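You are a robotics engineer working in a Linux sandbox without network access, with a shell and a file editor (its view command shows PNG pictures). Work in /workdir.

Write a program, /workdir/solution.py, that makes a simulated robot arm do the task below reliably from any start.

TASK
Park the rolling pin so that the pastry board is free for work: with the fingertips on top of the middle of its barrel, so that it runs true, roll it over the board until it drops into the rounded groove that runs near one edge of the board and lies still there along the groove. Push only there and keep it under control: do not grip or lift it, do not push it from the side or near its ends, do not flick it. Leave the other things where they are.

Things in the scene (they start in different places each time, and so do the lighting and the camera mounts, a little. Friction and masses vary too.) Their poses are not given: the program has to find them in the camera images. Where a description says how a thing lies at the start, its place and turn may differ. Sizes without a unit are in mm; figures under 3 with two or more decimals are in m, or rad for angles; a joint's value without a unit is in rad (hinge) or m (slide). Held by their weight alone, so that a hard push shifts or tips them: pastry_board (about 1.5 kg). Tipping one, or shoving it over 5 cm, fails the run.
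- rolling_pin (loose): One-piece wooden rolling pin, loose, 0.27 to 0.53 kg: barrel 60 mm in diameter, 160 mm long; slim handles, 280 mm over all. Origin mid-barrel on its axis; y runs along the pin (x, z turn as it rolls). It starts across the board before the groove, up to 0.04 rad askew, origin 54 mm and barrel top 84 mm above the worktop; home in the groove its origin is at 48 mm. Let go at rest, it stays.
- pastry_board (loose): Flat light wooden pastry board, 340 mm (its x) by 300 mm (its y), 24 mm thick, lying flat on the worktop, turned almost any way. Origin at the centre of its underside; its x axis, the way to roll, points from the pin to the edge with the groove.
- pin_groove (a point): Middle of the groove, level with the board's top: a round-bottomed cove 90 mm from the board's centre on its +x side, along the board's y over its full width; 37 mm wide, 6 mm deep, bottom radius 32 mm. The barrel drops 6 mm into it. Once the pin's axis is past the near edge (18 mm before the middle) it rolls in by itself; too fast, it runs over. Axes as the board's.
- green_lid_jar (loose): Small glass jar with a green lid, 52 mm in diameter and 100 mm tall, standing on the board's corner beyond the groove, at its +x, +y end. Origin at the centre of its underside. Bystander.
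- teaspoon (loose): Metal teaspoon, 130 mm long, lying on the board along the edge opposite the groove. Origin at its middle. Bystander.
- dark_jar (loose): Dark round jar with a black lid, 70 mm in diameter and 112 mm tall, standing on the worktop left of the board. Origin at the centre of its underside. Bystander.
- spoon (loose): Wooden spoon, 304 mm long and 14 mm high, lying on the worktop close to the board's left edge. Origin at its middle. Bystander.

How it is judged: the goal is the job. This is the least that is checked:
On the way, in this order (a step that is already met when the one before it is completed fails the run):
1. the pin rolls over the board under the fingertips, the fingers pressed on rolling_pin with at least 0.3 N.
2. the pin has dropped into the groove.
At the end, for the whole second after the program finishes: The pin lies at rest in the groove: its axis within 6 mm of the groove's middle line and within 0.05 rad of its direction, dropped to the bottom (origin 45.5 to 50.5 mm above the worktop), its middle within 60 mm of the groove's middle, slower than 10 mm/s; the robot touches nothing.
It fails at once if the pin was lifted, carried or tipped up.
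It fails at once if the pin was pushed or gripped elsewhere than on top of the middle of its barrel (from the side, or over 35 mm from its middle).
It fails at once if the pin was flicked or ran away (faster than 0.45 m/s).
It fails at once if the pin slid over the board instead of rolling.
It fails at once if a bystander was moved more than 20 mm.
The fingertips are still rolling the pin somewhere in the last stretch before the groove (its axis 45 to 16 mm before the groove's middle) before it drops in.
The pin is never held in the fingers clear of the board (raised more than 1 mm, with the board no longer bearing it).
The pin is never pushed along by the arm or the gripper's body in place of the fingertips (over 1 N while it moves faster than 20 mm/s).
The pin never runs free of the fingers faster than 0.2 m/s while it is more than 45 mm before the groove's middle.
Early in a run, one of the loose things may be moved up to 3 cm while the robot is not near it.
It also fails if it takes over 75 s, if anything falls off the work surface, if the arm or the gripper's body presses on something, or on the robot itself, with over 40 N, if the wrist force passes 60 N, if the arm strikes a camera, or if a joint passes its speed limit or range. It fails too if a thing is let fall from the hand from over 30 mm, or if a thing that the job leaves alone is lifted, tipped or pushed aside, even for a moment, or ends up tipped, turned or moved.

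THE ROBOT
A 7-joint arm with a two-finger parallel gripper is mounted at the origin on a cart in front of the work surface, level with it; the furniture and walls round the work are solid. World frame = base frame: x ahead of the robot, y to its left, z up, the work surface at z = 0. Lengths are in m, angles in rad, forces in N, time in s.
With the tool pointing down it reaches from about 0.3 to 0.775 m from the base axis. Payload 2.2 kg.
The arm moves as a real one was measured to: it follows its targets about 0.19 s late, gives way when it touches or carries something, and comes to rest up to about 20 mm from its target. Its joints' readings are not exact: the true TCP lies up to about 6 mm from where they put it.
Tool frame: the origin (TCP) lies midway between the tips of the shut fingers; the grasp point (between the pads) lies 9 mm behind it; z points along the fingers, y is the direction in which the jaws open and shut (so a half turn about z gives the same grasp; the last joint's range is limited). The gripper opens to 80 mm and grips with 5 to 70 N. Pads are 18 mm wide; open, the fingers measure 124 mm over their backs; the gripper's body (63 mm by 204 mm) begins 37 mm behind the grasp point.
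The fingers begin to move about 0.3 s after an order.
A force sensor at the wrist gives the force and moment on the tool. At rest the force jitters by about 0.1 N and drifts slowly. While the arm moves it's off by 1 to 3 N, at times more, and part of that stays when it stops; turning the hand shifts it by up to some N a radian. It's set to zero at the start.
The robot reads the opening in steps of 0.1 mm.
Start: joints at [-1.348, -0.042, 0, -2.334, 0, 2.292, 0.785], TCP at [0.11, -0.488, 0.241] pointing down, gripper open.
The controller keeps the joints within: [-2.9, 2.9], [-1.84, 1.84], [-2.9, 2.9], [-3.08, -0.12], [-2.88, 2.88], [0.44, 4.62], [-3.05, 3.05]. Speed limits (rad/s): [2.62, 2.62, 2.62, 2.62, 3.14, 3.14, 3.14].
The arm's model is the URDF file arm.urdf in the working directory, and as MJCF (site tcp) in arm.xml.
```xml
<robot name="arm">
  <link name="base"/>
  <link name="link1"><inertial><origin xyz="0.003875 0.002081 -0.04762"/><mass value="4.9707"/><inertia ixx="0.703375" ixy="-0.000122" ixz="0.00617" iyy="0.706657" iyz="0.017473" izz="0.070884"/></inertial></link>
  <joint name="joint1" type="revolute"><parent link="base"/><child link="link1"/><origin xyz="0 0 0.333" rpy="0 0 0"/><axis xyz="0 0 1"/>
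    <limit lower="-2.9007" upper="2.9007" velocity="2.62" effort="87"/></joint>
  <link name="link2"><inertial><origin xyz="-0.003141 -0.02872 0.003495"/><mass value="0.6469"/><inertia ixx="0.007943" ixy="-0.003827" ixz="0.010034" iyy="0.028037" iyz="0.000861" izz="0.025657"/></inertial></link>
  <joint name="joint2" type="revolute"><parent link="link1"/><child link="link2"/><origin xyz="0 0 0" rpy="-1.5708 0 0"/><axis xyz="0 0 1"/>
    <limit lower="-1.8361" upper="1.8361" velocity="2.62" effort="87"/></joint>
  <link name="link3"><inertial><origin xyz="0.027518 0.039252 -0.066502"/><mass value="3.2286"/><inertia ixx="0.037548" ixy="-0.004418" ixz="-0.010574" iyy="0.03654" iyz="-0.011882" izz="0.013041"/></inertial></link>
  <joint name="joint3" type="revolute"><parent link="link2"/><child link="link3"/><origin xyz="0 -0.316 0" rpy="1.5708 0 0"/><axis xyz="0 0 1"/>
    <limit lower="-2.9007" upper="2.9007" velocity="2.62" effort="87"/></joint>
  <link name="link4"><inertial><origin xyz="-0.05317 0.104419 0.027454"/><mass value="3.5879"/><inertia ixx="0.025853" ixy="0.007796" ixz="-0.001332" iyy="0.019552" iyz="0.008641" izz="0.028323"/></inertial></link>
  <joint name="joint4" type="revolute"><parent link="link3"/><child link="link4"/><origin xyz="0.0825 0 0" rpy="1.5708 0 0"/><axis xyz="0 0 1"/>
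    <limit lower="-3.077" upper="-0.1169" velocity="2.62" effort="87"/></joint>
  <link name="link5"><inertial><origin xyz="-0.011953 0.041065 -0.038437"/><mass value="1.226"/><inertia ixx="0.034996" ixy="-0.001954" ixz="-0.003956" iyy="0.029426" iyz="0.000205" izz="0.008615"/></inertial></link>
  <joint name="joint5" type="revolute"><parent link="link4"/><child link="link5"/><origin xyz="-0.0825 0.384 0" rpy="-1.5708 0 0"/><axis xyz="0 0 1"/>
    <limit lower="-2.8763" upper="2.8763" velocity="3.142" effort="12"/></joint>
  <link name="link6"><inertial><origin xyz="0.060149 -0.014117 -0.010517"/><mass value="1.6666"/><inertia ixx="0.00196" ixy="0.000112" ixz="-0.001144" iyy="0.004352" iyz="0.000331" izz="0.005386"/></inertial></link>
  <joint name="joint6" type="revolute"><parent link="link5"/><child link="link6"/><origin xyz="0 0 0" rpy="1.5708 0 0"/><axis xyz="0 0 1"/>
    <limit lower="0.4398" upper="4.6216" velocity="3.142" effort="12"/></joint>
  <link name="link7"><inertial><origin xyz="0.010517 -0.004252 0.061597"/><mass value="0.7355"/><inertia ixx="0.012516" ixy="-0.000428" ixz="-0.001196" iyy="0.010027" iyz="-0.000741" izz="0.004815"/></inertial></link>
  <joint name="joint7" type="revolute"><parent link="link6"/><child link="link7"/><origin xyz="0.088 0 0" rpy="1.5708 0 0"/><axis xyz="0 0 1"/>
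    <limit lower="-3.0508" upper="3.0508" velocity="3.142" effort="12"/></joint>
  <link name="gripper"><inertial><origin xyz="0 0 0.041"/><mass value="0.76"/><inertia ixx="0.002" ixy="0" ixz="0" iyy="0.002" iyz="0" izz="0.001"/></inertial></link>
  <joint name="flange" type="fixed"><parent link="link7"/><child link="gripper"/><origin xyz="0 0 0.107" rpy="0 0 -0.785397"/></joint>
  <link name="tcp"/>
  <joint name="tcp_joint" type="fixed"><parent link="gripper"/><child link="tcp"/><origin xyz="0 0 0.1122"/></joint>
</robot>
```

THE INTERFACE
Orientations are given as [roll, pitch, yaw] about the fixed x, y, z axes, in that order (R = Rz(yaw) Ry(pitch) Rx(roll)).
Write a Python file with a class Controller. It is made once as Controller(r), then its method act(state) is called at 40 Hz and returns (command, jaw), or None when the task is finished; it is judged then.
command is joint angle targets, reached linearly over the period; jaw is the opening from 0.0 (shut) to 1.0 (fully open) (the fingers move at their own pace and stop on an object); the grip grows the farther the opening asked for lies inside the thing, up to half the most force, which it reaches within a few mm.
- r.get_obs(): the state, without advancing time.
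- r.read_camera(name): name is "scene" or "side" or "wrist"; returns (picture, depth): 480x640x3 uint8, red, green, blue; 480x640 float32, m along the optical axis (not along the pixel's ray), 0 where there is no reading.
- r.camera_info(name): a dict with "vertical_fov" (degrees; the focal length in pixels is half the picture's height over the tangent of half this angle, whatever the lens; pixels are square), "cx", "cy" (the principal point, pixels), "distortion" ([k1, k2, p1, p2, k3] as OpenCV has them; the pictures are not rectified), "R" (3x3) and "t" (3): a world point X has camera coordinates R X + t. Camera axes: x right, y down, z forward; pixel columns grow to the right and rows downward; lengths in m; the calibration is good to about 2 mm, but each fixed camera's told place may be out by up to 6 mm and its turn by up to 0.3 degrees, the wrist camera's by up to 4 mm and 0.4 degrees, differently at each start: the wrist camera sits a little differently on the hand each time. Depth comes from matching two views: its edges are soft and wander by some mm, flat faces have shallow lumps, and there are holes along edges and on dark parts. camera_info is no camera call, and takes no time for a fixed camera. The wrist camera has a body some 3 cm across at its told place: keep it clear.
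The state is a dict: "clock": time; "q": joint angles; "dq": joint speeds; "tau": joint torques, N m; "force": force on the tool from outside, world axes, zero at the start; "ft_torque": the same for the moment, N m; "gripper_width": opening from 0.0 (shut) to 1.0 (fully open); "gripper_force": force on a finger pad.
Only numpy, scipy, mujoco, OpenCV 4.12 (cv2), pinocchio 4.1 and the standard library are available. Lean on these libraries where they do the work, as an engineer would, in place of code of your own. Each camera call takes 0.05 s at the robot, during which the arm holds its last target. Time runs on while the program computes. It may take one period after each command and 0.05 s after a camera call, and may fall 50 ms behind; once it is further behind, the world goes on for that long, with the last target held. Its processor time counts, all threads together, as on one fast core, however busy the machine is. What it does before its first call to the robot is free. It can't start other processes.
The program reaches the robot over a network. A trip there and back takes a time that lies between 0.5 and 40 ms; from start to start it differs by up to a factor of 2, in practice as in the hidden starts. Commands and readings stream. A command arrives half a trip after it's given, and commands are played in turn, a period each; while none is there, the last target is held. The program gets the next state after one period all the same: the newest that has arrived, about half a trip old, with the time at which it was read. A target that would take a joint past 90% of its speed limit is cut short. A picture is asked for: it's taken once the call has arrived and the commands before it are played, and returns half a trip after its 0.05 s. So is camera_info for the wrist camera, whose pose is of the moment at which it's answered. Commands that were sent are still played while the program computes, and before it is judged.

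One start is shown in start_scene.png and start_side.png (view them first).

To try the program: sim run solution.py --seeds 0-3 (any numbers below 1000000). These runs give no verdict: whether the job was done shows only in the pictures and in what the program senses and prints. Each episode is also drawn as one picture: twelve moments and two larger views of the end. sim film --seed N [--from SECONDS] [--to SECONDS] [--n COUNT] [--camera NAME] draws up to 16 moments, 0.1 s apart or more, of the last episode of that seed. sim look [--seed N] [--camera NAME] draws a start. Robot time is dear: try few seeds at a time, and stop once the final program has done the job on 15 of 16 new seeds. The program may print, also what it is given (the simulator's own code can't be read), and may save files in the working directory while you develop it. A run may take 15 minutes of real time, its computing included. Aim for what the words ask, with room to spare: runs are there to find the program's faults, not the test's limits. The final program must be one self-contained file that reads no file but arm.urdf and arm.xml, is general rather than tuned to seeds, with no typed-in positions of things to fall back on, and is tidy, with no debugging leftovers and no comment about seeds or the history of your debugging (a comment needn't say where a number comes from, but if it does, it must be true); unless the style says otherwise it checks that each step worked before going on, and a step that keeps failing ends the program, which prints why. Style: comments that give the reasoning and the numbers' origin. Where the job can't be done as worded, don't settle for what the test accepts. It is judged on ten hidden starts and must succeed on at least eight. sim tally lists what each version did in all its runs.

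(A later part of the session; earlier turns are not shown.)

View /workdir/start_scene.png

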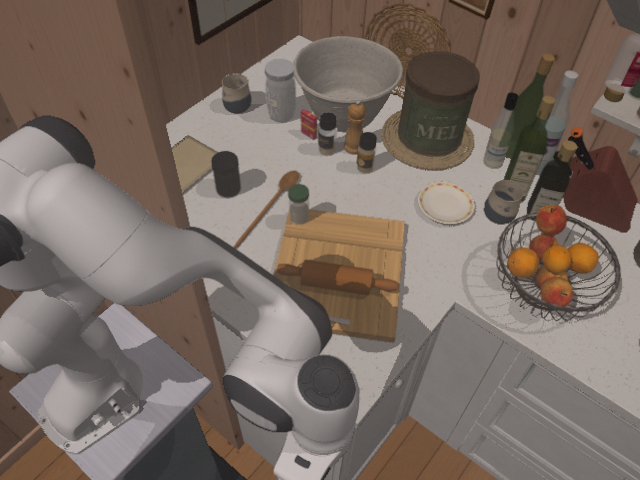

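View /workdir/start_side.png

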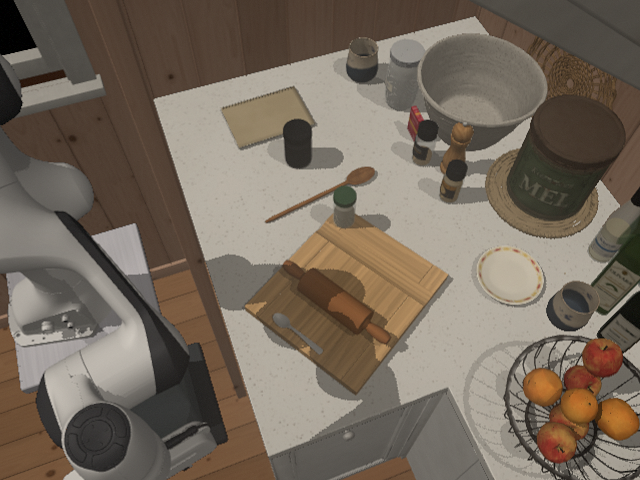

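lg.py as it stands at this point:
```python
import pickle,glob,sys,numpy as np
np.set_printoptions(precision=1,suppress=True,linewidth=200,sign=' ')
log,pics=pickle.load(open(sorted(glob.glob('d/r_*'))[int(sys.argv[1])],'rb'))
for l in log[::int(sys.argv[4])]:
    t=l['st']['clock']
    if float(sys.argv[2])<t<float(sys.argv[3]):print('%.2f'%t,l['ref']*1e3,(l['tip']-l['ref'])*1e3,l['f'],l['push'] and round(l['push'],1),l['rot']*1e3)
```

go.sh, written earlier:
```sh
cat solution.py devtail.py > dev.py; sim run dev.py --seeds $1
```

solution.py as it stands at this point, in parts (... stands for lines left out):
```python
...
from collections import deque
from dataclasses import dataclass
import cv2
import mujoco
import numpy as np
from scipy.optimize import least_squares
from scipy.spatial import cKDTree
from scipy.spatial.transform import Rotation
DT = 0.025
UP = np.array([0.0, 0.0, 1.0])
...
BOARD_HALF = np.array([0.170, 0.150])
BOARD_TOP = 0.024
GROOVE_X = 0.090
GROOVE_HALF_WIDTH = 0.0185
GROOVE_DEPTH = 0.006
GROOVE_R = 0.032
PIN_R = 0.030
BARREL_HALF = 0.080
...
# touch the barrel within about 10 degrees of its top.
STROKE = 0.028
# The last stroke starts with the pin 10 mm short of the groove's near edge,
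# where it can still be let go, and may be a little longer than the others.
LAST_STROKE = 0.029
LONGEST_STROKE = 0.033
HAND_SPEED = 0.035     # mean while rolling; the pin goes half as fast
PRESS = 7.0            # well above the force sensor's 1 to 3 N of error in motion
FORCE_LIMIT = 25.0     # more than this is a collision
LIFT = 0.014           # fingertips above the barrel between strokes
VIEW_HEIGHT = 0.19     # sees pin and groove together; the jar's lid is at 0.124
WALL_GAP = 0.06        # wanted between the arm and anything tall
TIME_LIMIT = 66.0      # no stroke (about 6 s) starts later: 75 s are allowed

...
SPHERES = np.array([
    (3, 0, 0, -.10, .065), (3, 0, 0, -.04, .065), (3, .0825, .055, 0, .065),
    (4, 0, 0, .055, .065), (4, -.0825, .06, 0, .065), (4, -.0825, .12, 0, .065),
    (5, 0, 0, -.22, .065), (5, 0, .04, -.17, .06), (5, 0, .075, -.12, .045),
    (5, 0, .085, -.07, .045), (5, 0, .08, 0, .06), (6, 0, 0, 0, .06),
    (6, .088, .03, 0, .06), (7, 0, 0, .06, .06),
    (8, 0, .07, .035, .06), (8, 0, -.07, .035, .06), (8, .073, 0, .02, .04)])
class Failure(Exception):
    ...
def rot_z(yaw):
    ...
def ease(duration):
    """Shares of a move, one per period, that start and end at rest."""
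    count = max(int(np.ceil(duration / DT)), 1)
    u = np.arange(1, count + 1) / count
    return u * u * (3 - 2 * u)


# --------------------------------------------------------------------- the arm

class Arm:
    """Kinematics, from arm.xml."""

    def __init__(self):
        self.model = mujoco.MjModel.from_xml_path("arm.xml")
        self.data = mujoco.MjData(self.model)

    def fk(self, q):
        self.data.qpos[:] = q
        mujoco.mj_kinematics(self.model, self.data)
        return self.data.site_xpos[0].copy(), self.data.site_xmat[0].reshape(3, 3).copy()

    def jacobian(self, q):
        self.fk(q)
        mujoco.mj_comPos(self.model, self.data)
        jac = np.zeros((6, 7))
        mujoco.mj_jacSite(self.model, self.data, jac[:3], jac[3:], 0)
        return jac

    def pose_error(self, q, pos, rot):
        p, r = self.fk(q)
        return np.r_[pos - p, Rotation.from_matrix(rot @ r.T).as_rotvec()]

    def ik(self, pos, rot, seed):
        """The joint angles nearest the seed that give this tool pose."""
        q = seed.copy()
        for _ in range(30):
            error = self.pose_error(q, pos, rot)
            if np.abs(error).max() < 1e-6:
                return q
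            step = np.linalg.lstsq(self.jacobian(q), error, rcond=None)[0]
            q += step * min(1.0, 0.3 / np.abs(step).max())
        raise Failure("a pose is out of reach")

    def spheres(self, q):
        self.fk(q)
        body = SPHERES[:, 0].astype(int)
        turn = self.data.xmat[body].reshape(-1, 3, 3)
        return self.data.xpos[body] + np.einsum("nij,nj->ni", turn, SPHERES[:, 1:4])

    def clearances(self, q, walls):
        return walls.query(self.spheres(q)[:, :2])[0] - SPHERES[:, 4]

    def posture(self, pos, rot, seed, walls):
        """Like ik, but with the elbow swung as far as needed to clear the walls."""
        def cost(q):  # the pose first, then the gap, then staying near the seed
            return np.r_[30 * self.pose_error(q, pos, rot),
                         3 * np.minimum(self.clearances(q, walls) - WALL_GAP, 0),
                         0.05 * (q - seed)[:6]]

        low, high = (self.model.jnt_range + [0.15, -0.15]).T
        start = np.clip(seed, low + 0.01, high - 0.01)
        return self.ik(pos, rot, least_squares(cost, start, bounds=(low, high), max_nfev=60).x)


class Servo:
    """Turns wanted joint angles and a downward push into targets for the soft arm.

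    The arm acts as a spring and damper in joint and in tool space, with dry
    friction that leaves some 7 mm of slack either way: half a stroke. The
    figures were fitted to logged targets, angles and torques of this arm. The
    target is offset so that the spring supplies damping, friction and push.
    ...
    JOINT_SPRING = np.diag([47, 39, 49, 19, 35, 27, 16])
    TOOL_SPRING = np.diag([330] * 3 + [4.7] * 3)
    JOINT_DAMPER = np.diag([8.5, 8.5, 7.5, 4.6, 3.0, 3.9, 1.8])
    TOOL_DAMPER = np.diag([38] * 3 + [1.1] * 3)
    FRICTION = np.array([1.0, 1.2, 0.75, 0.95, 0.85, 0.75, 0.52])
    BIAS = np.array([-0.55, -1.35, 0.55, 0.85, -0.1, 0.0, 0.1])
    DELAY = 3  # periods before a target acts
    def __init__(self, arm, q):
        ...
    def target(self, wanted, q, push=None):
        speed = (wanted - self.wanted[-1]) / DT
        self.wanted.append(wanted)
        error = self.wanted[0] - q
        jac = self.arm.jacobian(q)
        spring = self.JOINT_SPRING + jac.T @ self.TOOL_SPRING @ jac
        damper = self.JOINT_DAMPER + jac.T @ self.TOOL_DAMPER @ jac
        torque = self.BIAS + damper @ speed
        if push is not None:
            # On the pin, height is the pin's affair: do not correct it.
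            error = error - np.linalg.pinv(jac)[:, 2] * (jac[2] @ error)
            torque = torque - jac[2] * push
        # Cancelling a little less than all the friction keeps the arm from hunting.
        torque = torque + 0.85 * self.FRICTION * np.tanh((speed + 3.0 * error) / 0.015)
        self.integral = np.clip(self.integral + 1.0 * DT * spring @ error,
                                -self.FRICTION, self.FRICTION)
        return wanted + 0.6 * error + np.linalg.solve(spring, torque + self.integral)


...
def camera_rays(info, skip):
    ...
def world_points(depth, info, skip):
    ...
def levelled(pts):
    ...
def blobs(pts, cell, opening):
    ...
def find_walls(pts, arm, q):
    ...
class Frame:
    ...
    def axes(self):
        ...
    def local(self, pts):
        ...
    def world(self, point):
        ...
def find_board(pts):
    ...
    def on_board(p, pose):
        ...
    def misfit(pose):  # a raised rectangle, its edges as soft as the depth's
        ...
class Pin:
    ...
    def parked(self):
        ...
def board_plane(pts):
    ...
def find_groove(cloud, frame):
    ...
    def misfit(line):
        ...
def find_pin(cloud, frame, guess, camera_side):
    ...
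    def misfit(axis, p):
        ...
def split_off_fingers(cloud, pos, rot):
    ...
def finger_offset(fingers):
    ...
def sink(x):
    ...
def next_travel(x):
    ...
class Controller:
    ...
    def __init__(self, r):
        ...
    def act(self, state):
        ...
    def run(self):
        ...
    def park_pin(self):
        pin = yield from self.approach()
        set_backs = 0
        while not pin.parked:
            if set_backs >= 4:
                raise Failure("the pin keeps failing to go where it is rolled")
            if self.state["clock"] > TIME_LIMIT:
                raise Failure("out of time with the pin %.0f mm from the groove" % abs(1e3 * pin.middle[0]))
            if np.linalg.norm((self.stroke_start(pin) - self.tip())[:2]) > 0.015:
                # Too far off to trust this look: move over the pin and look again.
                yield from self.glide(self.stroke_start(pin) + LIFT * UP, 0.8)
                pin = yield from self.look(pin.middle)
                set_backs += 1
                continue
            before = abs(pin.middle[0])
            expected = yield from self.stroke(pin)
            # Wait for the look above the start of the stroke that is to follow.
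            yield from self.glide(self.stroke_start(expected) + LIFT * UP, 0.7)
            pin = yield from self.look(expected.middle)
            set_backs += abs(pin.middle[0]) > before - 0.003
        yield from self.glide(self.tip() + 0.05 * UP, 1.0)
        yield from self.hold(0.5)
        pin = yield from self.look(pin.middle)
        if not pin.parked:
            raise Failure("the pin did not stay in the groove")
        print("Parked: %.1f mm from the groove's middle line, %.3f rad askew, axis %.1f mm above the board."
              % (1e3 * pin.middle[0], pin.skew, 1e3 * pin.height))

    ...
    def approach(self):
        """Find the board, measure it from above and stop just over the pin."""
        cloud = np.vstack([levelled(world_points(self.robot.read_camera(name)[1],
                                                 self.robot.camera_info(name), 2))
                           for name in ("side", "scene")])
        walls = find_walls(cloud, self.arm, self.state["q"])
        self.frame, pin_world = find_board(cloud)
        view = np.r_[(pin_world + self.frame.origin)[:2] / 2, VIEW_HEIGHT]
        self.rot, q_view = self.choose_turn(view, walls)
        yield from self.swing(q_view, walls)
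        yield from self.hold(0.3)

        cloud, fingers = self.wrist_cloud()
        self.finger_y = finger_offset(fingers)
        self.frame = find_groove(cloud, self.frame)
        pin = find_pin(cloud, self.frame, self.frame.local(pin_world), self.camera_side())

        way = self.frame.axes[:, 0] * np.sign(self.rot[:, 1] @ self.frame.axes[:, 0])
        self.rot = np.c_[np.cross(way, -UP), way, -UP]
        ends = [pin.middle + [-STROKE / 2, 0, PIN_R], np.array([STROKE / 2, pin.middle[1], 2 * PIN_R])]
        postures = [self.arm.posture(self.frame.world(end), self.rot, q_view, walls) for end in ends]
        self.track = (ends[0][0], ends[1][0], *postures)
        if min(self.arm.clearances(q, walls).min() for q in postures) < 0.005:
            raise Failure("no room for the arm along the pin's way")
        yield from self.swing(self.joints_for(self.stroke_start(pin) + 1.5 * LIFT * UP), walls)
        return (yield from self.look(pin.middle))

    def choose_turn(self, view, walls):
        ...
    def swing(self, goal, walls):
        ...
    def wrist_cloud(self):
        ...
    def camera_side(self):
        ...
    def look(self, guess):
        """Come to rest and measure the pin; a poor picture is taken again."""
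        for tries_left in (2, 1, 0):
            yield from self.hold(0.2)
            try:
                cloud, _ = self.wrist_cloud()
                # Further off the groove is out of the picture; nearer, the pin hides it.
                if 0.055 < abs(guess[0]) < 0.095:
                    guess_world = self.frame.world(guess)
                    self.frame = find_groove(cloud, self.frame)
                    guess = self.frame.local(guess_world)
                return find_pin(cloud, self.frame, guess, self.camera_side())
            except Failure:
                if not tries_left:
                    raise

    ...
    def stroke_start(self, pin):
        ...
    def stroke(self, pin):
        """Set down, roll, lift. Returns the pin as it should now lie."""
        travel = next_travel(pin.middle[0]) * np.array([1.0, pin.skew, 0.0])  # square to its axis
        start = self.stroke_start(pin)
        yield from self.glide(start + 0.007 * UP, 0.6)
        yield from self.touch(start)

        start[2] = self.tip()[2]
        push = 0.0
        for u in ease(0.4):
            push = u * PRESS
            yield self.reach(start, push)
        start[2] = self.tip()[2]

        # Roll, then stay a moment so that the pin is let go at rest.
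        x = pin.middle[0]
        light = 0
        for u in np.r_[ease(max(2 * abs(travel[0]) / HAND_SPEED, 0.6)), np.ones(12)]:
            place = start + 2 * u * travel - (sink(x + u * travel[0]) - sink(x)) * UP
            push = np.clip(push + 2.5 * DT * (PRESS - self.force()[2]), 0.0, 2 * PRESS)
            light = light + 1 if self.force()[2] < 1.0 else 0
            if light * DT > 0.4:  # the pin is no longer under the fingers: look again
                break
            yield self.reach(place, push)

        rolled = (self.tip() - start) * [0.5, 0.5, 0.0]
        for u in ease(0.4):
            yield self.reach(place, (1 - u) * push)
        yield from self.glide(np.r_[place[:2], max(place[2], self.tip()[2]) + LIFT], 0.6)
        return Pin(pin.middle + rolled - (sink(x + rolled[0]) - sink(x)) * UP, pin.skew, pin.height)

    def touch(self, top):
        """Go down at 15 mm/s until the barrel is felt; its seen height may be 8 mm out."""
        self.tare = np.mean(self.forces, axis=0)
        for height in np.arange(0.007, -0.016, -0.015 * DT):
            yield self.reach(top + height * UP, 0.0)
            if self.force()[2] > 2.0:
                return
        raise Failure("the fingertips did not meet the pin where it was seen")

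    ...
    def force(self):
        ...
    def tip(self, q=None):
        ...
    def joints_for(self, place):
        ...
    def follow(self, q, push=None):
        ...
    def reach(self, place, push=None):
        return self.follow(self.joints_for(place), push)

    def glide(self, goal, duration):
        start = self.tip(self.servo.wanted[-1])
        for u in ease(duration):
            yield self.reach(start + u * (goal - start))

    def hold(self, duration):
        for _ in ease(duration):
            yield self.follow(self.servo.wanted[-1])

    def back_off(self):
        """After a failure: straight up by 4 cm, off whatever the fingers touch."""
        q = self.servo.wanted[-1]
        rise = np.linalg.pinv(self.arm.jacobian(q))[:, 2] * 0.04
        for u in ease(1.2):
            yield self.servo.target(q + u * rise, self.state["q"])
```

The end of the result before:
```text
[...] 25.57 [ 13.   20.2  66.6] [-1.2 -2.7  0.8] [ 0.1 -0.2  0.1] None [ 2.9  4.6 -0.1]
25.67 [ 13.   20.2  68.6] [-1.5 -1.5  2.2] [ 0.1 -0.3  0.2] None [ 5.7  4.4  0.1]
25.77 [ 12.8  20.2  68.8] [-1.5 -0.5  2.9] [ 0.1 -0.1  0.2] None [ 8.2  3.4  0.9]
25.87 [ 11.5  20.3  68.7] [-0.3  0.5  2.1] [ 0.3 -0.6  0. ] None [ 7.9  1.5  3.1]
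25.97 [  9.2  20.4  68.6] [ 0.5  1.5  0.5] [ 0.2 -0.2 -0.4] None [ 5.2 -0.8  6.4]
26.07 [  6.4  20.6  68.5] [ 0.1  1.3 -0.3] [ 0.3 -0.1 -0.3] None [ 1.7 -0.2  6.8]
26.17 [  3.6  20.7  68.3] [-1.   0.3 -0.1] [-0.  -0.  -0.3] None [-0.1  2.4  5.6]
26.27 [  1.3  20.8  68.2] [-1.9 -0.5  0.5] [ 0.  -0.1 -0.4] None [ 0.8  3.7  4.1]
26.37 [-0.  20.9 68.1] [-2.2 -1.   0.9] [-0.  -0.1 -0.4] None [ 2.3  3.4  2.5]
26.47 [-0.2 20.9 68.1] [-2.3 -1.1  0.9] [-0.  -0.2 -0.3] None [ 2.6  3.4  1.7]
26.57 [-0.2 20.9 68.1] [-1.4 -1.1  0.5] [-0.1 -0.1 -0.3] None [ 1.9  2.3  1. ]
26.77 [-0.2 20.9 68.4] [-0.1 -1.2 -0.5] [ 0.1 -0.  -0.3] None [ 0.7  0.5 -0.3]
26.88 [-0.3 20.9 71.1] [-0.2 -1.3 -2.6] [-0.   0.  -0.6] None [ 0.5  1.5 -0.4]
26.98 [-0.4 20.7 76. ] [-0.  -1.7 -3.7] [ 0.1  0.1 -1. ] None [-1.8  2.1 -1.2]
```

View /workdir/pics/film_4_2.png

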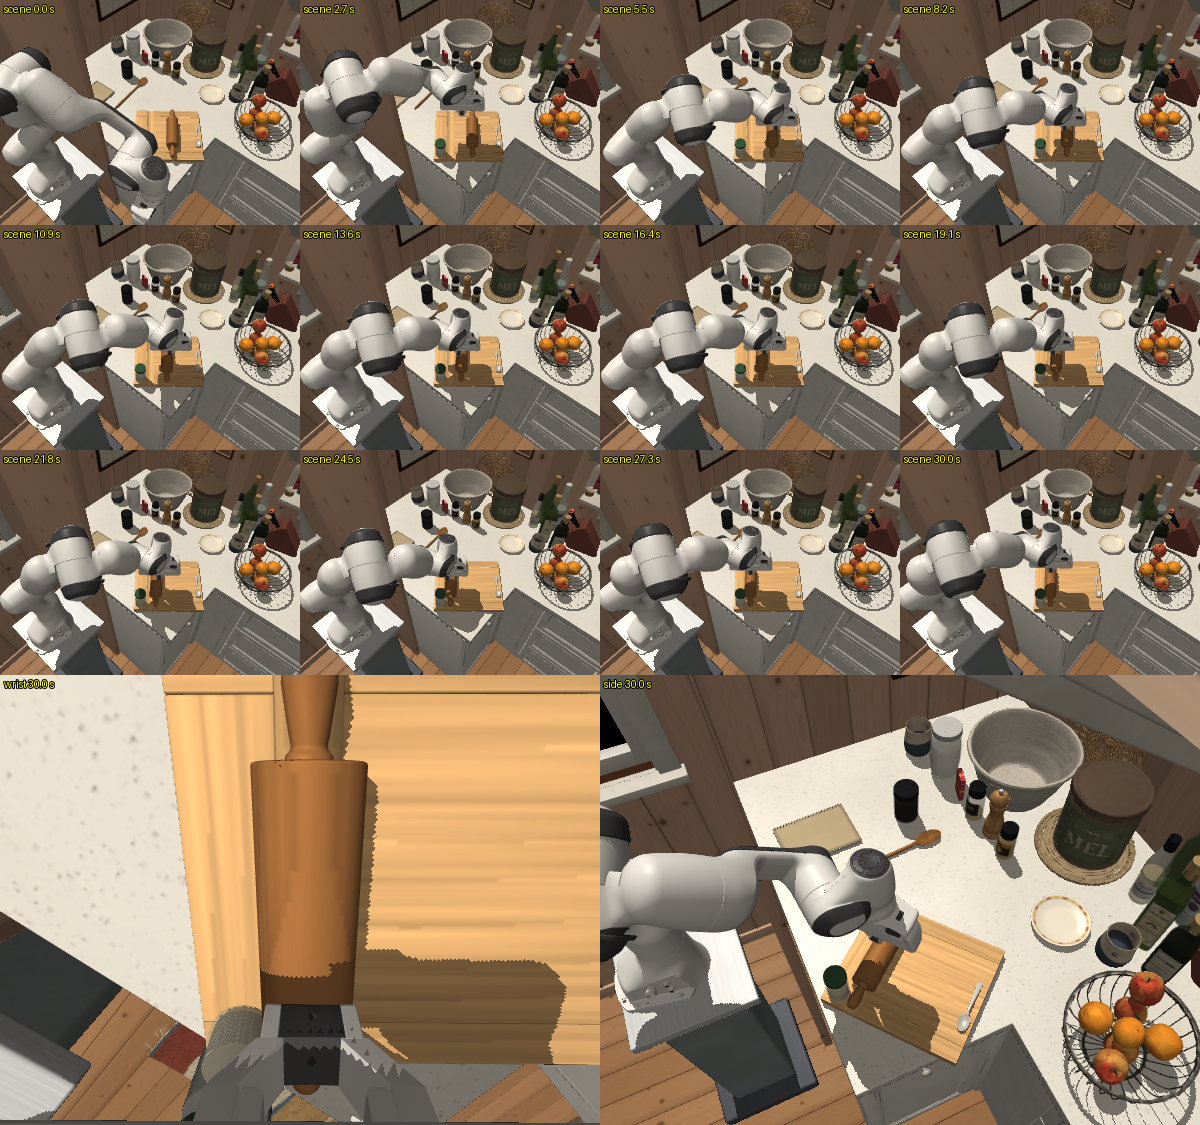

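```bash
cd /workdir; python - <<'E'
s=open('solution.py').read()
def rep(a,b):
    global s
    assert s.count(a)==1,a
    s=s.replace(a,b)
rep('''    def pose_error(''','''    def inertia_torque(self, q, acceleration):
        self.jacobian(q)
        mujoco.mj_crb(self.model, self.data)
        torque = np.zeros(7)
        mujoco.mj_mulM(self.model, self.data, torque, acceleration)
        return torque

    def pose_error(''')
rep('''        self.wanted.append(wanted)
''','''        acceleration = (speed - (self.wanted[-1] - self.wanted[-2]) / DT) / DT
        self.wanted.append(wanted)
''')
rep("self.BIAS + damper @ speed","self.BIAS + damper @ speed + self.arm.inertia_torque(q, acceleration)")
rep("supplies damping, friction and push.","supplies inertia, damping, friction and push.")
rep('''        start[2] = self.tip()[2]
        push = 0.0
        for u in ease(0.4):
            push = u * PRESS
            yield self.reach(start, push)
        start[2] = self.tip()[2]
''','''        # Hand the load over from the arm's spring, at the felt height, to the push.
        place = self.tip(self.servo.wanted[-1])
        for u in ease(0.5):
            start[2] = self.tip()[2]
            push = TOUCH + u * (PRESS - TOUCH)
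            yield self.reach(place + u * (start - place), push)
        if self.force()[2] < TOUCH:
            raise Failure("the fingertips do not bear on the pin")
''')
rep("self.force()[2] > 2.0","self.force()[2] > TOUCH")
rep("PRESS = 7.0 ","TOUCH = 2.0            # a rise in force that means contact\nPRESS = 7.0 ")
rep('''            yield from self.hold(0.2)
''','''            yield from self.settle()
''')
rep('''        yield from self.hold(0.3)
''','''        yield from self.settle()
''')
rep('''    def back_off''','''    def settle(self):
        """Wait until the hand is still: the wrist camera's pose is told later than its picture."""
        recent = deque(maxlen=8)
        for _ in ease(1.2):
            yield self.follow(self.servo.wanted[-1])
            recent.append(self.tip())
            if len(recent) == recent.maxlen and np.ptp(recent, axis=0).max() < 0.0007:
                return

    def back_off''')
rep('''    def hold(self, duration):
        for _ in ease(duration):
            yield self.follow(self.servo.wanted[-1])

''','')
rep('''        yield from self.hold(0.5)
''','')
rep("LIFT * UP, 0.7)","LIFT * UP, 0.9)")
open('solution.py','w').write(s)
E
python -c "
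from solution import *
a=Arm();print(a.inertia_torque(np.array([-1.1,.5,.7,-2.2,-.5,2.5,0]),np.eye(7)[1]))"; sh go.sh 3-6
```

```text
[-1.54787703e-02  1.48105859e+00 -3.49730435e-01 -7.03839792e-01
  3.55387125e-04 -1.17633208e-01 -1.27718541e-03]
seed 3: ran (42.58 s, 0.42 s of it while the program computed)
  peaks (forces smoothed over 0.04 s; joint_speed as a share of its limit): {'wrist_N': 12.09, 'joint_speed': 0.34}
  printed:
    t4.3 exp [-159.8   -3.1   30. ] pin [-159.6    0.5   29.3] skew -0.027 h 29.7 fr [ 534.9 -333.1   30. ] 4.832 fy 1.0
        stroke d0 [-13.7  -0.6  27.3] dend 13.0 yrange [-2.  -0.3] Fz [ 2.8  7.1 10.8] Fxy [1.  2.4] vmax 57
    t10.2 exp [-133.1   -0.2   29.3] pin [-133.2    0.8   29.1] skew -0.028 h 29.7 fr [ 534.9 -333.1   30. ] 4.832 fy 1.0
        stroke d0 [-13.1  -0.5  27.6] dend 13.4 yrange [-2.  -0.2] Fz [ 2.7  6.9 11. ] Fxy [1.1 2.8] vmax 58
    t16.1 exp [-1.067e+02  1.000e-01  2.910e+01] pin [-106.8    1.1   29.2] skew -0.027 h 29.7 fr [ 534.9 -333.1   30. ] 4.832 fy 1.0
        stroke d0 [-13.1  -0.5  27.7] dend 13.3 yrange [-2.5 -0.3] Fz [ 2.8  7.3 10.6] Fxy [1.1 2.5] vmax 58
    t22.0 exp [-80.5   0.1  29.2] pin [-81.2   1.   29.8] skew -0.028 h 29.8 fr [ 535.  -333.9   29.5] 4.832 fy 1.0
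        stroke d0 [-13.3  -0.4  27.7] dend 13.5 yrange [-2.5 -0.3] Fz [ 2.4  7.3 10.5] Fxy [0.9 2.4] vmax 58
    t28.0 exp [-54.6  -0.1  29.8] pin [-54.7   1.   30. ] skew -0.028 h 29.7 fr [ 535.  -333.9   29.5] 4.832 fy 1.0
        stroke d0 [-13.3  -0.5  27.7] dend 13.3 yrange [-2.6 -0.4] Fz [2.2 7.1 9.6] Fxy [0.6 2.4] vmax 56
    t33.8 exp [-28.4  -0.1  30. ] pin [-28.4   0.9  30.1] skew -0.027 h 29.7 fr [ 535.  -333.9   29.5] 4.832 fy 1.0
        stroke d0 [-14.1  -0.5  27.6] dend 12.5 yrange [-2.1 -0.5] Fz [ 2.2  6.9 10.8] Fxy [2.6 2.8] vmax 63
    t39.8 exp [-2.4  0.6 25.5] pin [ 0.7  1.1 24.4] skew 0.001 h 23.7 fr [ 535.  -333.9   29.5] 4.832 fy 1.0
    t41.1 exp [ 0.7  1.1 24.4] pin [ 0.3  1.  24.7] skew 0.001 h 23.7 fr [ 535.  -333.9   29.5] 4.832 fy 1.0
    Parked: 0.3 mm from the groove's middle line, 0.001 rad askew, axis 23.7 mm above the board.
seed 4: ran (29.36 s, 0.33 s of it while the program computed)
  peaks (forces smoothed over 0.04 s; joint_speed as a share of its limit): {'wrist_N': 10.53, 'joint_speed': 0.34}
  printed:
    t4.3 exp [-109.5   -5.2   30.5] pin [-110.1   -3.8   31. ] skew -0.026 h 30.2 fr [ 488.7 -180.7   23.3] 2.230 fy 0.7
        stroke d0 [-13.3   0.7  33.2] dend 13.7 yrange [-2.2  0.8] Fz [1.9 7.  9.6] Fxy [0.7 1.4] vmax 58
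    t9.8 exp [-82.8  -4.9  31. ] pin [-82.3  -5.1  30.6] skew -0.024 h 30.2 fr [ 489.2 -181.3   23.5] 2.228 fy 0.7
        stroke d0 [-12.5   0.9  33.1] dend 13.9 yrange [-1.9  1. ] Fz [1.8 7.  9.7] Fxy [0.7 1.3] vmax 57
    t15.3 exp [-55.3  -6.   30.6] pin [-55.9  -6.5  30.4] skew -0.027 h 30.2 fr [ 489.2 -181.3   23.4] 2.230 fy 0.7
        stroke d0 [-12.6   0.9  33. ] dend 14.2 yrange [-2.   1.1] Fz [1.8 6.9 9.9] Fxy [0.7 1.6] vmax 56
    t20.9 exp [-28.6  -7.5  30.4] pin [-29.3  -7.9  30.1] skew -0.026 h 30.1 fr [ 489.2 -181.3   23.4] 2.230 fy 0.7
        stroke d0 [-13.3   0.9  33.1] dend 15.0 yrange [-2.1  1. ] Fz [1.7 6.7 9.9] Fxy [3.  2.3] vmax 62
    t26.5 exp [-0.5 -8.9 24.1] pin [-0.3 -9.5 23.9] skew -0.002 h 24.1 fr [ 489.2 -181.3   23.4] 2.230 fy 0.7
    t27.9 exp [-0.3 -9.5 23.9] pin [ 0.  -9.6 23.9] skew -0.001 h 24.0 fr [ 489.2 -181.3   23.4] 2.230 fy 0.7
    Parked: 0.0 mm from the groove's middle line, -0.001 rad askew, axis 24.0 mm above the board.
seed 5: ran (42.43 s, 0.33 s of it while the program computed)
  peaks (forces smoothed over 0.04 s; joint_speed as a share of its limit): {'wrist_N': 9.7, 'joint_speed': 0.32}
  printed:
    t5.7 exp [-164.8   -0.3   30.8] pin [-164.5    1.4   31. ] skew -0.032 h 30.1 fr [ 406.6 -214.    24.2] 3.286 fy 1.6
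        stroke d0 [-12.9   0.1  31.8] dend 14.0 yrange [-2.5  0.2] Fz [1.8 7.2 9.7] Fxy [0.9 1.4] vmax 60
    t11.2 exp [-137.2    0.2   31. ] pin [-137.5   -0.3   30.6] skew -0.032 h 30.1 fr [ 406.6 -214.    24.2] 3.286 fy 1.6
        stroke d0 [-12.5   0.2  32. ] dend 14.4 yrange [-2.5  0.2] Fz [2.4 7.1 9.1] Fxy [0.6 1.7] vmax 56
    t16.9 exp [-110.    -1.6   30.6] pin [-110.8   -1.7   30.4] skew -0.032 h 30.2 fr [ 406.6 -214.    24.2] 3.286 fy 1.6
        stroke d0 [-12.7  -0.1  32. ] dend 14.3 yrange [-2.9 -0.1] Fz [1.6 7.  9.3] Fxy [0.6 1.9] vmax 56
    t22.5 exp [-83.2  -3.1  30.4] pin [-84.5  -2.7  30.5] skew -0.035 h 30.2 fr [ 406.2 -214.    23.9] 3.289 fy 1.6
        stroke d0 [-12.9  -0.   32. ] dend 14.6 yrange [-3.  0.] Fz [2.2 7.1 9.1] Fxy [0.9 1.8] vmax 57
    t28.2 exp [-56.5  -4.2  30.5] pin [-57.4  -4.1  30.4] skew -0.036 h 30.2 fr [ 406.1 -214.    23.8] 3.288 fy 1.6
        stroke d0 [-13.3  -0.1  32. ] dend 14.9 yrange [-3.2 -0. ] Fz [2.7 7.1 9.2] Fxy [0.6 2.1] vmax 58
    t33.8 exp [-28.7  -5.6  30.4] pin [-29.6  -5.2  30.3] skew -0.033 h 30.1 fr [ 406.1 -214.    23.8] 3.288 fy 1.6
        stroke d0 [-13.2   0.1  31.9] dend 13.7 yrange [-4.8  0.2] Fz [1.9 7.1 9.4] Fxy [2.5 1.9] vmax 131
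    t39.5 exp [-2.7 -7.3 25.8] pin [-0.2 -5.9 24.3] skew 0.002 h 24.1 fr [ 406.1 -214.    23.8] 3.288 fy 1.6
    t41.0 exp [-0.2 -5.9 24.3] pin [-0.3 -5.9 24.4] skew -0.001 h 24.1 fr [ 406.1 -214.    23.8] 3.288 fy 1.6
    Parked: -0.3 mm from the groove's middle line, -0.001 rad askew, axis 24.1 mm above the board.
seed 6: ran (24.56 s, 0.42 s of it while the program computed)
  peaks (forces smoothed over 0.04 s; joint_speed as a share of its limit): {'wrist_N': 10.16, 'joint_speed': 0.34}
  printed:
    t4.3 exp [-72.9 -13.5  30. ] pin [-72.8 -11.4  30. ] skew -0.010 h 29.9 fr [ 565.7 -266.7   30.5] 4.611 fy 1.9
        stroke d0 [-11.3  -0.6  26.6] dend 11.0 yrange [-1.7 -0.4] Fz [3.4 7.2 9.7] Fxy [1.1 3.5] vmax 54
    t10.1 exp [-50.6 -11.9  30. ] pin [-50.3 -11.2  30. ] skew -0.011 h 29.9 fr [ 565.7 -266.7   30.5] 4.611 fy 1.9
        stroke d0 [-10.5  -0.6  26.6] dend 11.1 yrange [-1.8 -0.5] Fz [3.6 7.2 9.8] Fxy [1.3 3.4] vmax 58
    t15.7 exp [-28.6 -11.8  30. ] pin [-28.7 -10.9  30.1] skew -0.010 h 29.8 fr [ 565.7 -266.7   30.5] 4.611 fy 1.9
        stroke d0 [-13.9  -0.4  26.6] dend 13.5 yrange [-1.5 -0.3] Fz [3.2 7.9 9.8] Fxy [2.3 3.3] vmax 66
    t21.7 exp [ -1.4 -11.1  24.7] pin [  0.7 -10.8  24.2] skew -0.001 h 23.8 fr [ 565.7 -266.7   30.5] 4.611 fy 1.9
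    t23.0 exp [  0.7 -10.8  24.2] pin [  0.2 -11.5  24.4] skew -0.001 h 23.8 fr [ 565.7 -266.7   30.5] 4.611 fy 1.9
    Parked: 0.2 mm from the groove's middle line, -0.001 rad askew, axis 23.8 mm above the board.
seed 3 drawn, picture: /workdir/pics/film_8_3.png
seed 4 drawn, picture: /workdir/pics/film_8_4.png
seed 5 drawn, picture: /workdir/pics/film_8_5.png
seed 6 drawn, picture: /workdir/pics/film_8_6.png
4 run
```

```bash
cd /workdir; python - <<'E'
import pickle,glob
for f in sorted(glob.glob('d/r_*')): print(f,pickle.load(open(f,'rb'))[0][-1]['st']['clock'])
E
for i in -1 -2 -3 -4; do python lg.py $i 41 50 1 | tail -1; done; python lg.py -2 34.8 38.6 2;python lg.py -3 34.8 38.6 2
```

```text
d/r_1799216051515.pkl 28.35
d/r_1799216194049.pkl 23.0
d/r_1799216199048.pkl 27.8833
d/r_1799216214209.pkl 41.0917
d/r_1799216215927.pkl 40.9417
41.09 [ -3.5   1.  119.3] [ 0.6  0.1  0.9] [-0.  -0.   0.1] None [ 0.4  1.6  3. ]
34.82 [-42.1   0.9  64.1] [-0.2 -0.6  0.6] [ 0.  -0.   0.1] 0.0 [-1.3 -1.  -1.7]
34.87 [-42.1   0.9  63.4] [-0.1 -0.6  0.7] [ 0.   0.   0.2] 0.0 [-0.9 -0.8 -1.6]
34.92 [-42.1   0.9  62.6] [-0.1 -0.7  0.7] [ 0.   0.1  0.3] 0.0 [-0.8 -0.8 -1.5]
34.97 [-42.1   0.9  61.9] [-0.2 -0.7  0.8] [ 0.   0.1  0.3] 0.0 [-1.  -1.  -1.5]
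35.02 [-42.1   0.9  61.1] [-0.4 -0.8  0.8] [ 0.   0.1  0.2] 0.0 [-1.2 -1.4 -1.6]
35.07 [-42.1   0.9  60.4] [-0.6 -0.8  0.8] [-0.1 -0.1  0. ] 0.0 [-1.4 -1.6 -1.7]
35.12 [-42.1   0.9  59.6] [-0.7 -0.8  0.8] [-0.  -0.2  0.1] 0.0 [-1.4 -1.7 -1.8]
35.17 [-42.1   0.9  58.9] [-0.7 -0.8  0.8] [ 0.1 -0.2  0.2] 0.0 [-1.3 -1.7 -1.8]
35.22 [-42.1   0.9  58.1] [-0.7 -0.7  0.8] [ 0.1 -0.2  0.1] 0.0 [-1.1 -1.6 -1.7]
35.27 [-42.1   0.9  57.4] [-0.6 -0.6  0.9] [ 0.  -0.1 -0. ] 0.0 [-0.9 -1.4 -1.5]
35.32 [-42.1   0.9  56.6] [-0.3 -0.5  1.1] [-0.2 -0.8  1.8] 0.0 [-0.4 -1.2 -1.4]
35.37 [-42.1   0.9  55.9] [ 0.2 -0.5  2. ] [-0.2 -1.1  2.8] 2.1 [ 0.8 -0.9 -0.9]
35.42 [-42.1   0.9  55.5] [ 0.7 -0.5  2.3] [-0.1 -0.8  2.3] 2.5 [ 1.6 -0.7 -0.8]
35.47 [-42.1   0.9  55.7] [ 0.9 -0.5  2.2] [-0.1 -0.9  2.6] 3.1 [ 2.1 -0.4 -0.7]
35.52 [-42.1   0.9  55.9] [ 0.9 -0.5  2. ] [-0.1 -1.2  2.4] 3.8 [ 2.1 -0.4 -0.7]
35.57 [-42.1   0.9  56.2] [ 0.9 -0.5  1.7] [-0.  -1.3  2.2] 4.5 [ 2.1 -0.4 -0.7]
35.62 [-42.1   0.9  56.5] [ 0.9 -0.5  1.4] [-0.1 -1.3  2.2] 5.2 [ 2.1 -0.4 -0.7]
35.67 [-42.1   0.9  56.9] [ 0.9 -0.5  1. ] [-0.1 -1.2  2.2] 5.9 [ 2.1 -0.5 -0.7]
35.72 [-42.1   0.9  57.2] [ 0.9 -0.5  0.6] [-0.  -1.1  2.5] 6.5 [ 2.  -0.5 -0.7]
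35.77 [-42.1   0.9  57.5] [ 0.8 -0.6  0.3] [-0.  -0.9  3.1] 6.9 [ 2.  -0.6 -0.8]
35.82 [-42.1   0.9  57.7] [ 0.8 -0.6  0.1] [ 0.  -0.7  3.5] 7.0 [ 1.9 -0.7 -0.8]
35.87 [-42.1   0.9  57.8] [ 0.8 -0.6 -0. ] [ 0.  -0.7  4.1] 7.4 [ 1.9 -0.7 -0.8]
35.92 [-42.1   0.9  57.8] [ 0.7 -0.6 -0.1] [-0.  -0.8  4.9] 7.7 [ 1.8 -0.8 -0.8]
35.97 [-41.8   0.9  57.8] [ 0.3 -0.6 -0.1] [-0.1 -1.   6. ] 7.8 [ 1.7 -0.8 -0.8]
36.02 [-41.2   0.9  57.8] [-0.2 -0.7 -0.2] [-0.2 -0.9  6.9] 7.9 [ 1.7 -0.9 -0.7]
36.07 [-40.3   0.9  57.8] [-0.6 -0.7 -0.2] [-0.6 -0.8  7.6] 7.8 [ 1.8 -0.7  0.1]
36.12 [-39.1   0.8  57.8] [-0.6 -0.7 -0.2] [-0.9 -1.   8.4] 7.7 [ 2.  -0.1  2.3]
36.17 [-37.7   0.8  57.8] [-0.3 -0.7 -0.2] [-0.8 -1.1  8.6] 7.5 [ 2.1  0.6  5.7]
36.22 [-36.1   0.8  57.8] [ 0.2 -0.7 -0.2] [-0.5 -0.9  8.4] 7.3 [ 2.1  1.   9.2]
36.27 [-34.3   0.7  57.8] [ 0.7 -0.7 -0.3] [-0.3 -0.7  8.2] 7.1 [  1.9   1.   11.3]
36.32 [-32.3   0.6  57.8] [ 1.1 -0.8 -0.4] [ 0.  -0.3  7. ] 7.1 [  1.5   0.8  11.9]
36.37 [-30.2   0.6  57.8] [ 1.  -0.8 -0.9] [-0.4 -0.8  8. ] 7.0 [-0.2  0.5 11.4]
36.42 [-27.9   0.5  57.8] [ 0.8 -0.8 -0.6] [-0.8 -1.7  9.2] 6.8 [-0.9 -0.6 10.3]
36.47 [-25.5   0.5  57.8] [ 0.5 -0.8 -0.4] [-0.4 -1.7  8.4] 6.6 [-1.1 -1.4  9.1]
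36.52 [-23.1   0.4  57.8] [ 0.2 -0.9 -0.3] [-0.2 -1.8  8.4] 6.4 [-0.6 -2.1  8. ]
36.57 [-20.6   0.3  57.8] [ 0.  -0.9 -0.2] [-0.2 -1.7  8.1] 6.2 [ 0.3 -2.5  7.4]
36.62 [-18.    0.3  57.7] [ 0.  -0.9 -0.1] [-0.2 -1.8  7.6] 6.1 [ 1.2 -2.5  7. ]
36.67 [-15.4   0.2  57.6] [ 0.2 -0.9 -0.1] [-0.1 -1.8  7.3] 6.1 [ 2.1 -2.3  6.8]
36.72 [-12.8   0.1  57.4] [ 0.6 -0.9 -0.1] [ 0.2 -1.6  6.9] 6.1 [ 2.6 -1.8  6.7]
36.77 [-10.2   0.   57.2] [ 1.1 -0.9 -0.2] [ 0.7 -1.3  6.4] 6.2 [ 2.7 -1.2  6.6]
36.82 [-7.6 -0.  56.9] [ 1.7 -0.9 -0.4] [ 1.2 -1.1  6.1] 6.3 [ 2.7 -0.5  6.5]
36.87 [-5.1 -0.1 56.5] [ 2.3 -0.9 -0.6] [ 1.4 -1.1  6. ] 6.4 [ 2.4  0.1  6.3]
36.92 [-2.7 -0.2 56.1] [ 2.8 -0.9 -0.9] [ 1.8 -1.   5.9] 6.5 [ 2.   0.5  6.1]
36.97 [-0.4 -0.2 55.7] [ 3.2 -0.9 -1.3] [ 2.2 -0.6  5.9] 6.6 [ 1.8  0.9  5.9]
37.02 [ 1.8 -0.3 55.2] [ 3.6 -0.8 -1.6] [ 2.5 -0.3  5.6] 6.8 [ 1.9  1.4  5.7]
37.07 [ 3.9 -0.3 54.8] [ 3.  -0.9 -2.5] [ 2.  -0.   3.5] 7.2 [-0.3  0.7  5.7]
37.12 [ 5.8 -0.4 54.3] [ 1.6 -0.6 -2.5] [-0.6 -1.7  7.4] 7.1 [-2.7  0.1  5.2]
37.17 [ 7.5 -0.4 53.8] [-0.2 -0.4 -2.1] [-1.8 -2.8 10.8] 6.8 [-4.2 -1.8  4.2]
37.22 [ 9.  -0.5 53.4] [-1.6 -0.2 -1.6] [-1.4 -2.4  8.8] 6.6 [-3.7 -3.1  2.6]
37.27 [10.3 -0.5 53. ] [-2.5  0.  -1.2] [-2.  -2.4  9.4] 6.3 [-2.6 -3.2  1.1]
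37.32 [11.3 -0.5 52.6] [-3.2  0.3 -0.8] [-2.4 -2.   9.4] 6.0 [-1.6 -3.3 -0.6]
37.37 [12.1 -0.6 52.4] [-3.6  0.5 -0.5] [-2.5 -1.5  9. ] 5.7 [-0.8 -3.2 -1.8]
37.42 [12.6 -0.6 52.2] [-3.6  0.7 -0.3] [-2.5 -1.1  8.4] 5.6 [-0.4 -2.9 -2.3]
37.47 [12.7 -0.6 52.1] [-3.3  0.8 -0.2] [-2.4 -0.8  7.8] 5.4 [-0.3 -2.4 -2.1]
37.52 [12.7 -0.6 52.1] [-2.9  0.9 -0.2] [-2.2 -0.5  7.2] 5.4 [-0.1 -1.9 -1.6]
37.57 [12.7 -0.6 52.1] [-2.8  0.9 -0.1] [-2.1 -0.3  6.5] 5.4 [-0.  -1.9 -1.4]
37.62 [12.7 -0.6 52.1] [-2.8  0.9 -0.1] [-2.1 -0.1  6.2] 5.5 [-0.  -1.9 -1.4]
37.67 [12.7 -0.6 52.1] [-2.8  0.9 -0.1] [-2.2 -0.1  6.2] 5.6 [-0.  -1.9 -1.4]
37.72 [12.7 -0.6 52.1] [-2.8  0.9 -0.1] [-2.2 -0.1  6.2] 5.6 [-0.  -1.9 -1.4]
37.77 [12.7 -0.6 52.1] [-2.8  0.9 -0.1] [-2.2 -0.1  6.1] 5.2 [-0.  -1.9 -1.4]
37.82 [12.7 -0.6 52.1] [-2.8  0.9 -0.1] [-2.2 -0.1  6.2] 4.4 [-0.  -1.9 -1.4]
37.87 [12.7 -0.6 52.1] [-2.8  0.9 -0.1] [-2.3 -0.1  6.2] 3.4 [-0.  -1.9 -1.4]
37.92 [12.7 -0.6 52.1] [-2.8  0.9 -0.1] [-2.3 -0.1  6.2] 2.3 [-0.  -1.9 -1.4]
37.97 [12.7 -0.6 52.1] [-2.7  0.9 -0.1] [-2.3 -0.2  5.9] 1.3 [ 0.1 -1.8 -1.4]
38.02 [12.7 -0.6 52.1] [-2.6  0.9  0. ] [-2.  -0.2  4.7] 0.5 [ 0.3 -1.6 -1.2]
38.07 [12.7 -0.6 52.1] [-2.3  0.9  0.1] [-1.5  0.3  3. ] 0.1 [ 0.6 -1.5 -0.8]
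38.12 [12.7 -0.6 52.1] [-1.9  0.8  0.1] [-1.   0.4  1.4] None [ 1.  -1.4 -0.2]
38.17 [12.7 -0.6 52.1] [-1.1  0.5  0.1] [-0.4  0.1  0.4] None [ 1.6 -1.5  0.8]
38.22 [12.7 -0.6 52.4] [-0.4  0.2 -0.1] [ 0.1 -0.   0. ] None [ 2.3 -1.5  1.9]
38.27 [12.7 -0.6 53.2] [ 0.2  0.1 -0.6] [ 0.2 -0.1  0. ] None [ 2.8 -1.   2.5]
38.32 [12.7 -0.6 54.4] [ 0.7  0.1 -1.3] [ 0.2 -0.1  0.1] None [ 2.9 -0.3  2.3]
38.37 [12.7 -0.6 55.8] [ 0.9  0.3 -2. ] [ 0.1 -0.2 -0.1] None [ 2.3  0.9  1.6]
38.42 [12.7 -0.6 57.5] [ 1.   0.7 -2.4] [-0.1 -0.3 -0.3] None [ 1.5  3.1  0.8]
38.47 [12.7 -0.6 59.2] [ 1.1  1.4 -2.5] [-0.1 -0.2 -0.2] None [ 0.9  5.8  0.1]
38.52 [12.7 -0.6 61. ] [ 1.2  2.  -2.2] [ 0.1 -0.1  0.1] None [ 0.6  8.2 -0.2]
38.57 [12.7 -0.6 62.6] [ 1.2  2.4 -1.8] [ 0.2  0.1  0.3] None [ 0.5  9.2 -0.2]
```

```bash
cd /workdir; python lg.py -1 36 37.6 1; sim film --seed 5 --from 36.2 --to 37.4 --n 12 --camera wrist
```

```text
36.02 [-31.3  -5.6  62.2] [-0.3 -0.2 -0.7] [-0.3  0.6  7. ] 6.8 [-1.   2.3  0.1]
36.04 [-30.2  -5.6  62.2] [-0.5 -0.2 -0.6] [-0.5  0.5  6.7] 6.8 [-1.3  3.1  0.1]
36.07 [-29.1  -5.7  62.2] [-0.6 -0.3 -0.5] [-0.5  0.2  7.3] 6.8 [-1.6  3.4  0.2]
36.09 [-27.9  -5.7  62.2] [-0.7 -0.3 -0.5] [-0.7  0.1  7.2] 6.8 [-1.8  3.6  0.4]
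36.12 [-26.7  -5.8  62.2] [-0.8 -0.3 -0.4] [-0.8  0.1  6.8] 6.8 [-2.   3.8  0.5]
36.14 [-25.5  -5.8  62.2] [-0.9 -0.3 -0.4] [-0.7  0.2  6.8] 6.8 [-2.   4.   0.4]
36.17 [-24.3  -5.8  62.2] [-1.  -0.3 -0.3] [-0.6  0.2  6.9] 6.8 [-1.9  4.1  0.2]
36.19 [-23.   -5.9  62.2] [-1.1 -0.3 -0.3] [-0.6  0.3  6.9] 6.8 [-1.7  4.   0. ]
36.22 [-21.8  -5.9  62.2] [-1.1 -0.4 -0.2] [-0.5  0.4  7. ] 6.8 [-1.4  3.9 -0.2]
36.24 [-20.5  -6.   62.2] [-1.1 -0.4 -0.2] [-0.5  0.5  7.1] 6.8 [-1.1  3.7 -0.4]
36.27 [-19.2  -6.   62.2] [-1.1 -0.4 -0.2] [-0.4  0.5  7.1] 6.8 [-0.8  3.4 -0.6]
36.29 [-17.9  -6.1  62.2] [-1.  -0.4 -0.2] [-0.3  0.5  7.2] 6.8 [-0.5  3.  -0.8]
36.32 [-16.6  -6.1  62.1] [-0.9 -0.4 -0.2] [-0.2  0.3  7.2] 6.8 [-0.3  2.6 -0.9]
36.34 [-15.3  -6.1  62.1] [-0.7 -0.3 -0.2] [-0.   0.3  7.2] 6.8 [-0.   2.2 -0.9]
36.37 [-14.   -6.2  62. ] [-0.5 -0.3 -0.2] [ 0.1  0.3  7.3] 6.7 [ 0.2  1.7 -1. ]
36.39 [-12.7  -6.2  61.9] [-0.2 -0.3 -0.3] [ 0.3  0.4  7.4] 6.7 [ 0.4  1.2 -1.1]
36.42 [-11.4  -6.3  61.8] [ 0.1 -0.3 -0.3] [ 0.4  0.5  7.2] 6.7 [ 0.7  0.6 -1.2]
36.44 [-10.1  -6.3  61.7] [ 0.4 -0.3 -0.4] [ 0.5  0.5  7.2] 6.7 [ 0.9  0.1 -1.4]
36.47 [-8.9 -6.4 61.5] [ 0.7 -0.3 -0.5] [ 0.7  0.4  7.2] 6.7 [ 1.2 -0.5 -1.5]
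36.49 [-7.6 -6.4 61.4] [ 1.1 -0.3 -0.6] [ 0.9  0.3  7.1] 6.7 [ 1.4 -1.  -1.7]
36.52 [-6.3 -6.4 61.2] [ 1.4 -0.3 -0.7] [ 1.2  0.3  7.1] 6.7 [ 1.6 -1.6 -1.8]
36.54 [-5.1 -6.5 61.1] [ 1.8 -0.3 -0.9] [ 1.4  0.3  7. ] 6.7 [ 1.8 -2.2 -1.9]
36.57 [-3.9 -6.5 60.9] [ 2.2 -0.3 -1.1] [ 1.6  0.3  6.9] 6.7 [ 2.  -2.9 -1.9]
36.59 [-2.7 -6.6 60.7] [ 2.5 -0.3 -1.3] [ 1.9  0.4  6.9] 6.7 [ 2.1 -3.5 -1.9]
36.62 [-1.5 -6.6 60.5] [ 2.8 -0.3 -1.5] [ 2.5  0.3  8.3] 6.6 [ 2.2 -4.  -1.8]
36.64 [-0.4 -6.6 60.3] [ 2.8 -0.2 -1.4] [ 2.4  0.3  7.7] 6.6 [ 2.3 -3.3 -1.6]
36.67 [ 0.7 -6.7 60.1] [ 2.9 -0.3 -1.6] [ 1.9  0.4  6.2] 6.6 [ 2.1 -3.6 -1.3]
36.69 [ 1.8 -6.7 59.8] [ 3.1 -0.7 -1.9] [ 1.4  0.4  4.6] 6.8 [ 1.4 -4.4 -1.3]
36.72 [ 2.9 -6.7 59.6] [ 3.2 -1.3 -2.3] [ 0.5  0.5  1.4] 7.1 [ 0.3 -5.  -1.6]
36.74 [ 3.9 -6.8 59.4] [ 3.3 -2.  -2.7] [ 0.1  0.5  0.7] 7.5 [-0.9 -5.5 -2. ]
36.77 [ 4.8 -6.8 59.1] [ 2.9 -2.5 -2.8] [-0.   0.3  0.8] 7.9 [-2.1 -4.4 -2.5]
36.79 [ 5.8 -6.8 58.9] [ 2.4 -3.  -2.9] [-0.2  0.3  1.9] 8.2 [-3.2 -3.3 -2.8]
36.82 [ 6.7 -6.9 58.7] [ 1.7 -3.1 -2.7] [-0.4  0.4  3.2] 8.4 [-3.8 -1.4 -3.1]
36.84 [ 7.5 -6.9 58.4] [ 0.9 -3.  -2.5] [-0.5  0.2  3.9] 8.6 [-4.2  0.5 -3. ]
36.87 [ 8.3 -6.9 58.2] [ 0.2 -3.  -2.3] [-0.6  0.   4.9] 8.8 [-4.8  2.  -2.6]
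36.89 [ 9.1 -6.9 58. ] [-0.4 -3.  -2.1] [-0.7 -0.2  5.2] 8.9 [-5.3  3.2 -2.2]
36.92 [ 9.8 -7.  57.8] [-1.  -2.9 -1.9] [-0.9 -0.6  5.5] 9.0 [-5.8  4.3 -1.9]
36.94 [10.4 -7.  57.6] [-1.5 -2.9 -1.8] [-1.1 -0.8  6.1] 9.0 [-6.2  5.3 -1.7]
36.97 [11.  -7.  57.4] [-2.  -2.9 -1.6] [-1.2 -0.9  6.8] 9.0 [-6.5  6.3 -1.5]
36.99 [11.5 -7.  57.2] [-2.4 -2.8 -1.4] [-1.4 -1.   7.3] 9.0 [-6.7  7.  -1.3]
37.02 [12.  -7.  57.1] [-2.7 -2.8 -1.3] [-1.6 -1.1  7.9] 9.0 [-6.8  7.6 -1.2]
37.04 [12.4 -7.1 56.9] [-3.  -2.7 -1.2] [-1.6 -1.2  8.4] 8.9 [-6.8  8.  -1.2]
37.07 [12.7 -7.1 56.8] [-3.2 -2.6 -1.1] [-1.8 -1.4  8.9] 8.7 [-6.7  8.2 -1.2]
37.09 [13.  -7.1 56.7] [-3.4 -2.6 -1. ] [-2.  -1.5  9.3] 8.6 [-6.4  8.1 -1.2]
37.12 [13.1 -7.1 56.7] [-3.5 -2.5 -0.9] [-2.1 -1.6  9.4] 8.4 [-6.2  8.  -1.2]
37.14 [13.3 -7.1 56.6] [-3.6 -2.5 -0.9] [-2.3 -1.7  9.3] 8.3 [-5.9  7.9 -1.3]
37.17 [13.3 -7.1 56.6] [-3.6 -2.4 -0.8] [-2.3 -1.7  8.9] 8.2 [-5.6  7.8 -1.3]
37.19 [13.3 -7.1 56.6] [-3.5 -2.4 -0.8] [-2.2 -1.7  8.3] 8.1 [-5.3  7.7 -1.3]
37.22 [13.3 -7.1 56.6] [-3.5 -2.3 -0.8] [-2.  -1.7  7.8] 8.1 [-5.1  7.6 -1.3]
37.24 [13.3 -7.1 56.6] [-3.5 -2.3 -0.8] [-1.9 -1.7  7.5] 8.0 [-4.9  7.4 -1.3]
37.27 [13.3 -7.1 56.6] [-3.4 -2.3 -0.8] [-1.8 -1.6  7.2] 8.0 [-4.9  7.3 -1.3]
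37.29 [13.3 -7.1 56.6] [-3.4 -2.3 -0.8] [-1.7 -1.6  7.1] 8.0 [-4.9  7.3 -1.3]
37.32 [13.3 -7.1 56.6] [-3.4 -2.3 -0.8] [-1.8 -1.7  7.1] 8.0 [-4.9  7.3 -1.3]
37.34 [13.3 -7.1 56.6] [-3.4 -2.3 -0.8] [-1.8 -1.7  7.1] 8.0 [-4.9  7.3 -1.3]
37.37 [13.3 -7.1 56.6] [-3.4 -2.3 -0.8] [-1.8 -1.8  7.1] 8.0 [-4.9  7.3 -1.3]
37.39 [13.3 -7.1 56.6] [-3.4 -2.3 -0.8] [-1.8 -1.8  7.1] 8.0 [-4.9  7.3 -1.3]
37.42 [13.3 -7.1 56.6] [-3.4 -2.3 -0.8] [-1.9 -1.9  7.1] 7.9 [-4.9  7.3 -1.3]
37.44 [13.3 -7.1 56.6] [-3.4 -2.3 -0.8] [-1.8 -1.8  7.1] 7.6 [-4.8  7.3 -1.2]
37.47 [13.3 -7.1 56.6] [-3.4 -2.2 -0.8] [-1.8 -1.8  7.2] 7.2 [-4.8  7.2 -1.1]
37.49 [13.3 -7.1 56.6] [-3.3 -2.2 -0.8] [-1.8 -1.8  7.2] 6.7 [-4.8  7.2 -1. ]
37.52 [13.3 -7.1 56.6] [-3.3 -2.1 -0.8] [-1.8 -1.7  7.4] 6.1 [-4.8  7.1 -0.9]
37.54 [13.3 -7.1 56.6] [-3.2 -2.1 -0.8] [-1.8 -1.8  7.5] 5.5 [-4.8  7.1 -0.8]
37.57 [13.3 -7.1 56.6] [-3.2 -2.  -0.8] [-1.8 -1.8  7.5] 4.7 [-4.8  7.1 -0.6]
37.59 [13.3 -7.1 56.6] [-3.2 -2.  -0.8] [-1.7 -1.8  7.5] 4.0 [-4.8  7.1 -0.5]
picture: /workdir/pics/part_0_5.png
```

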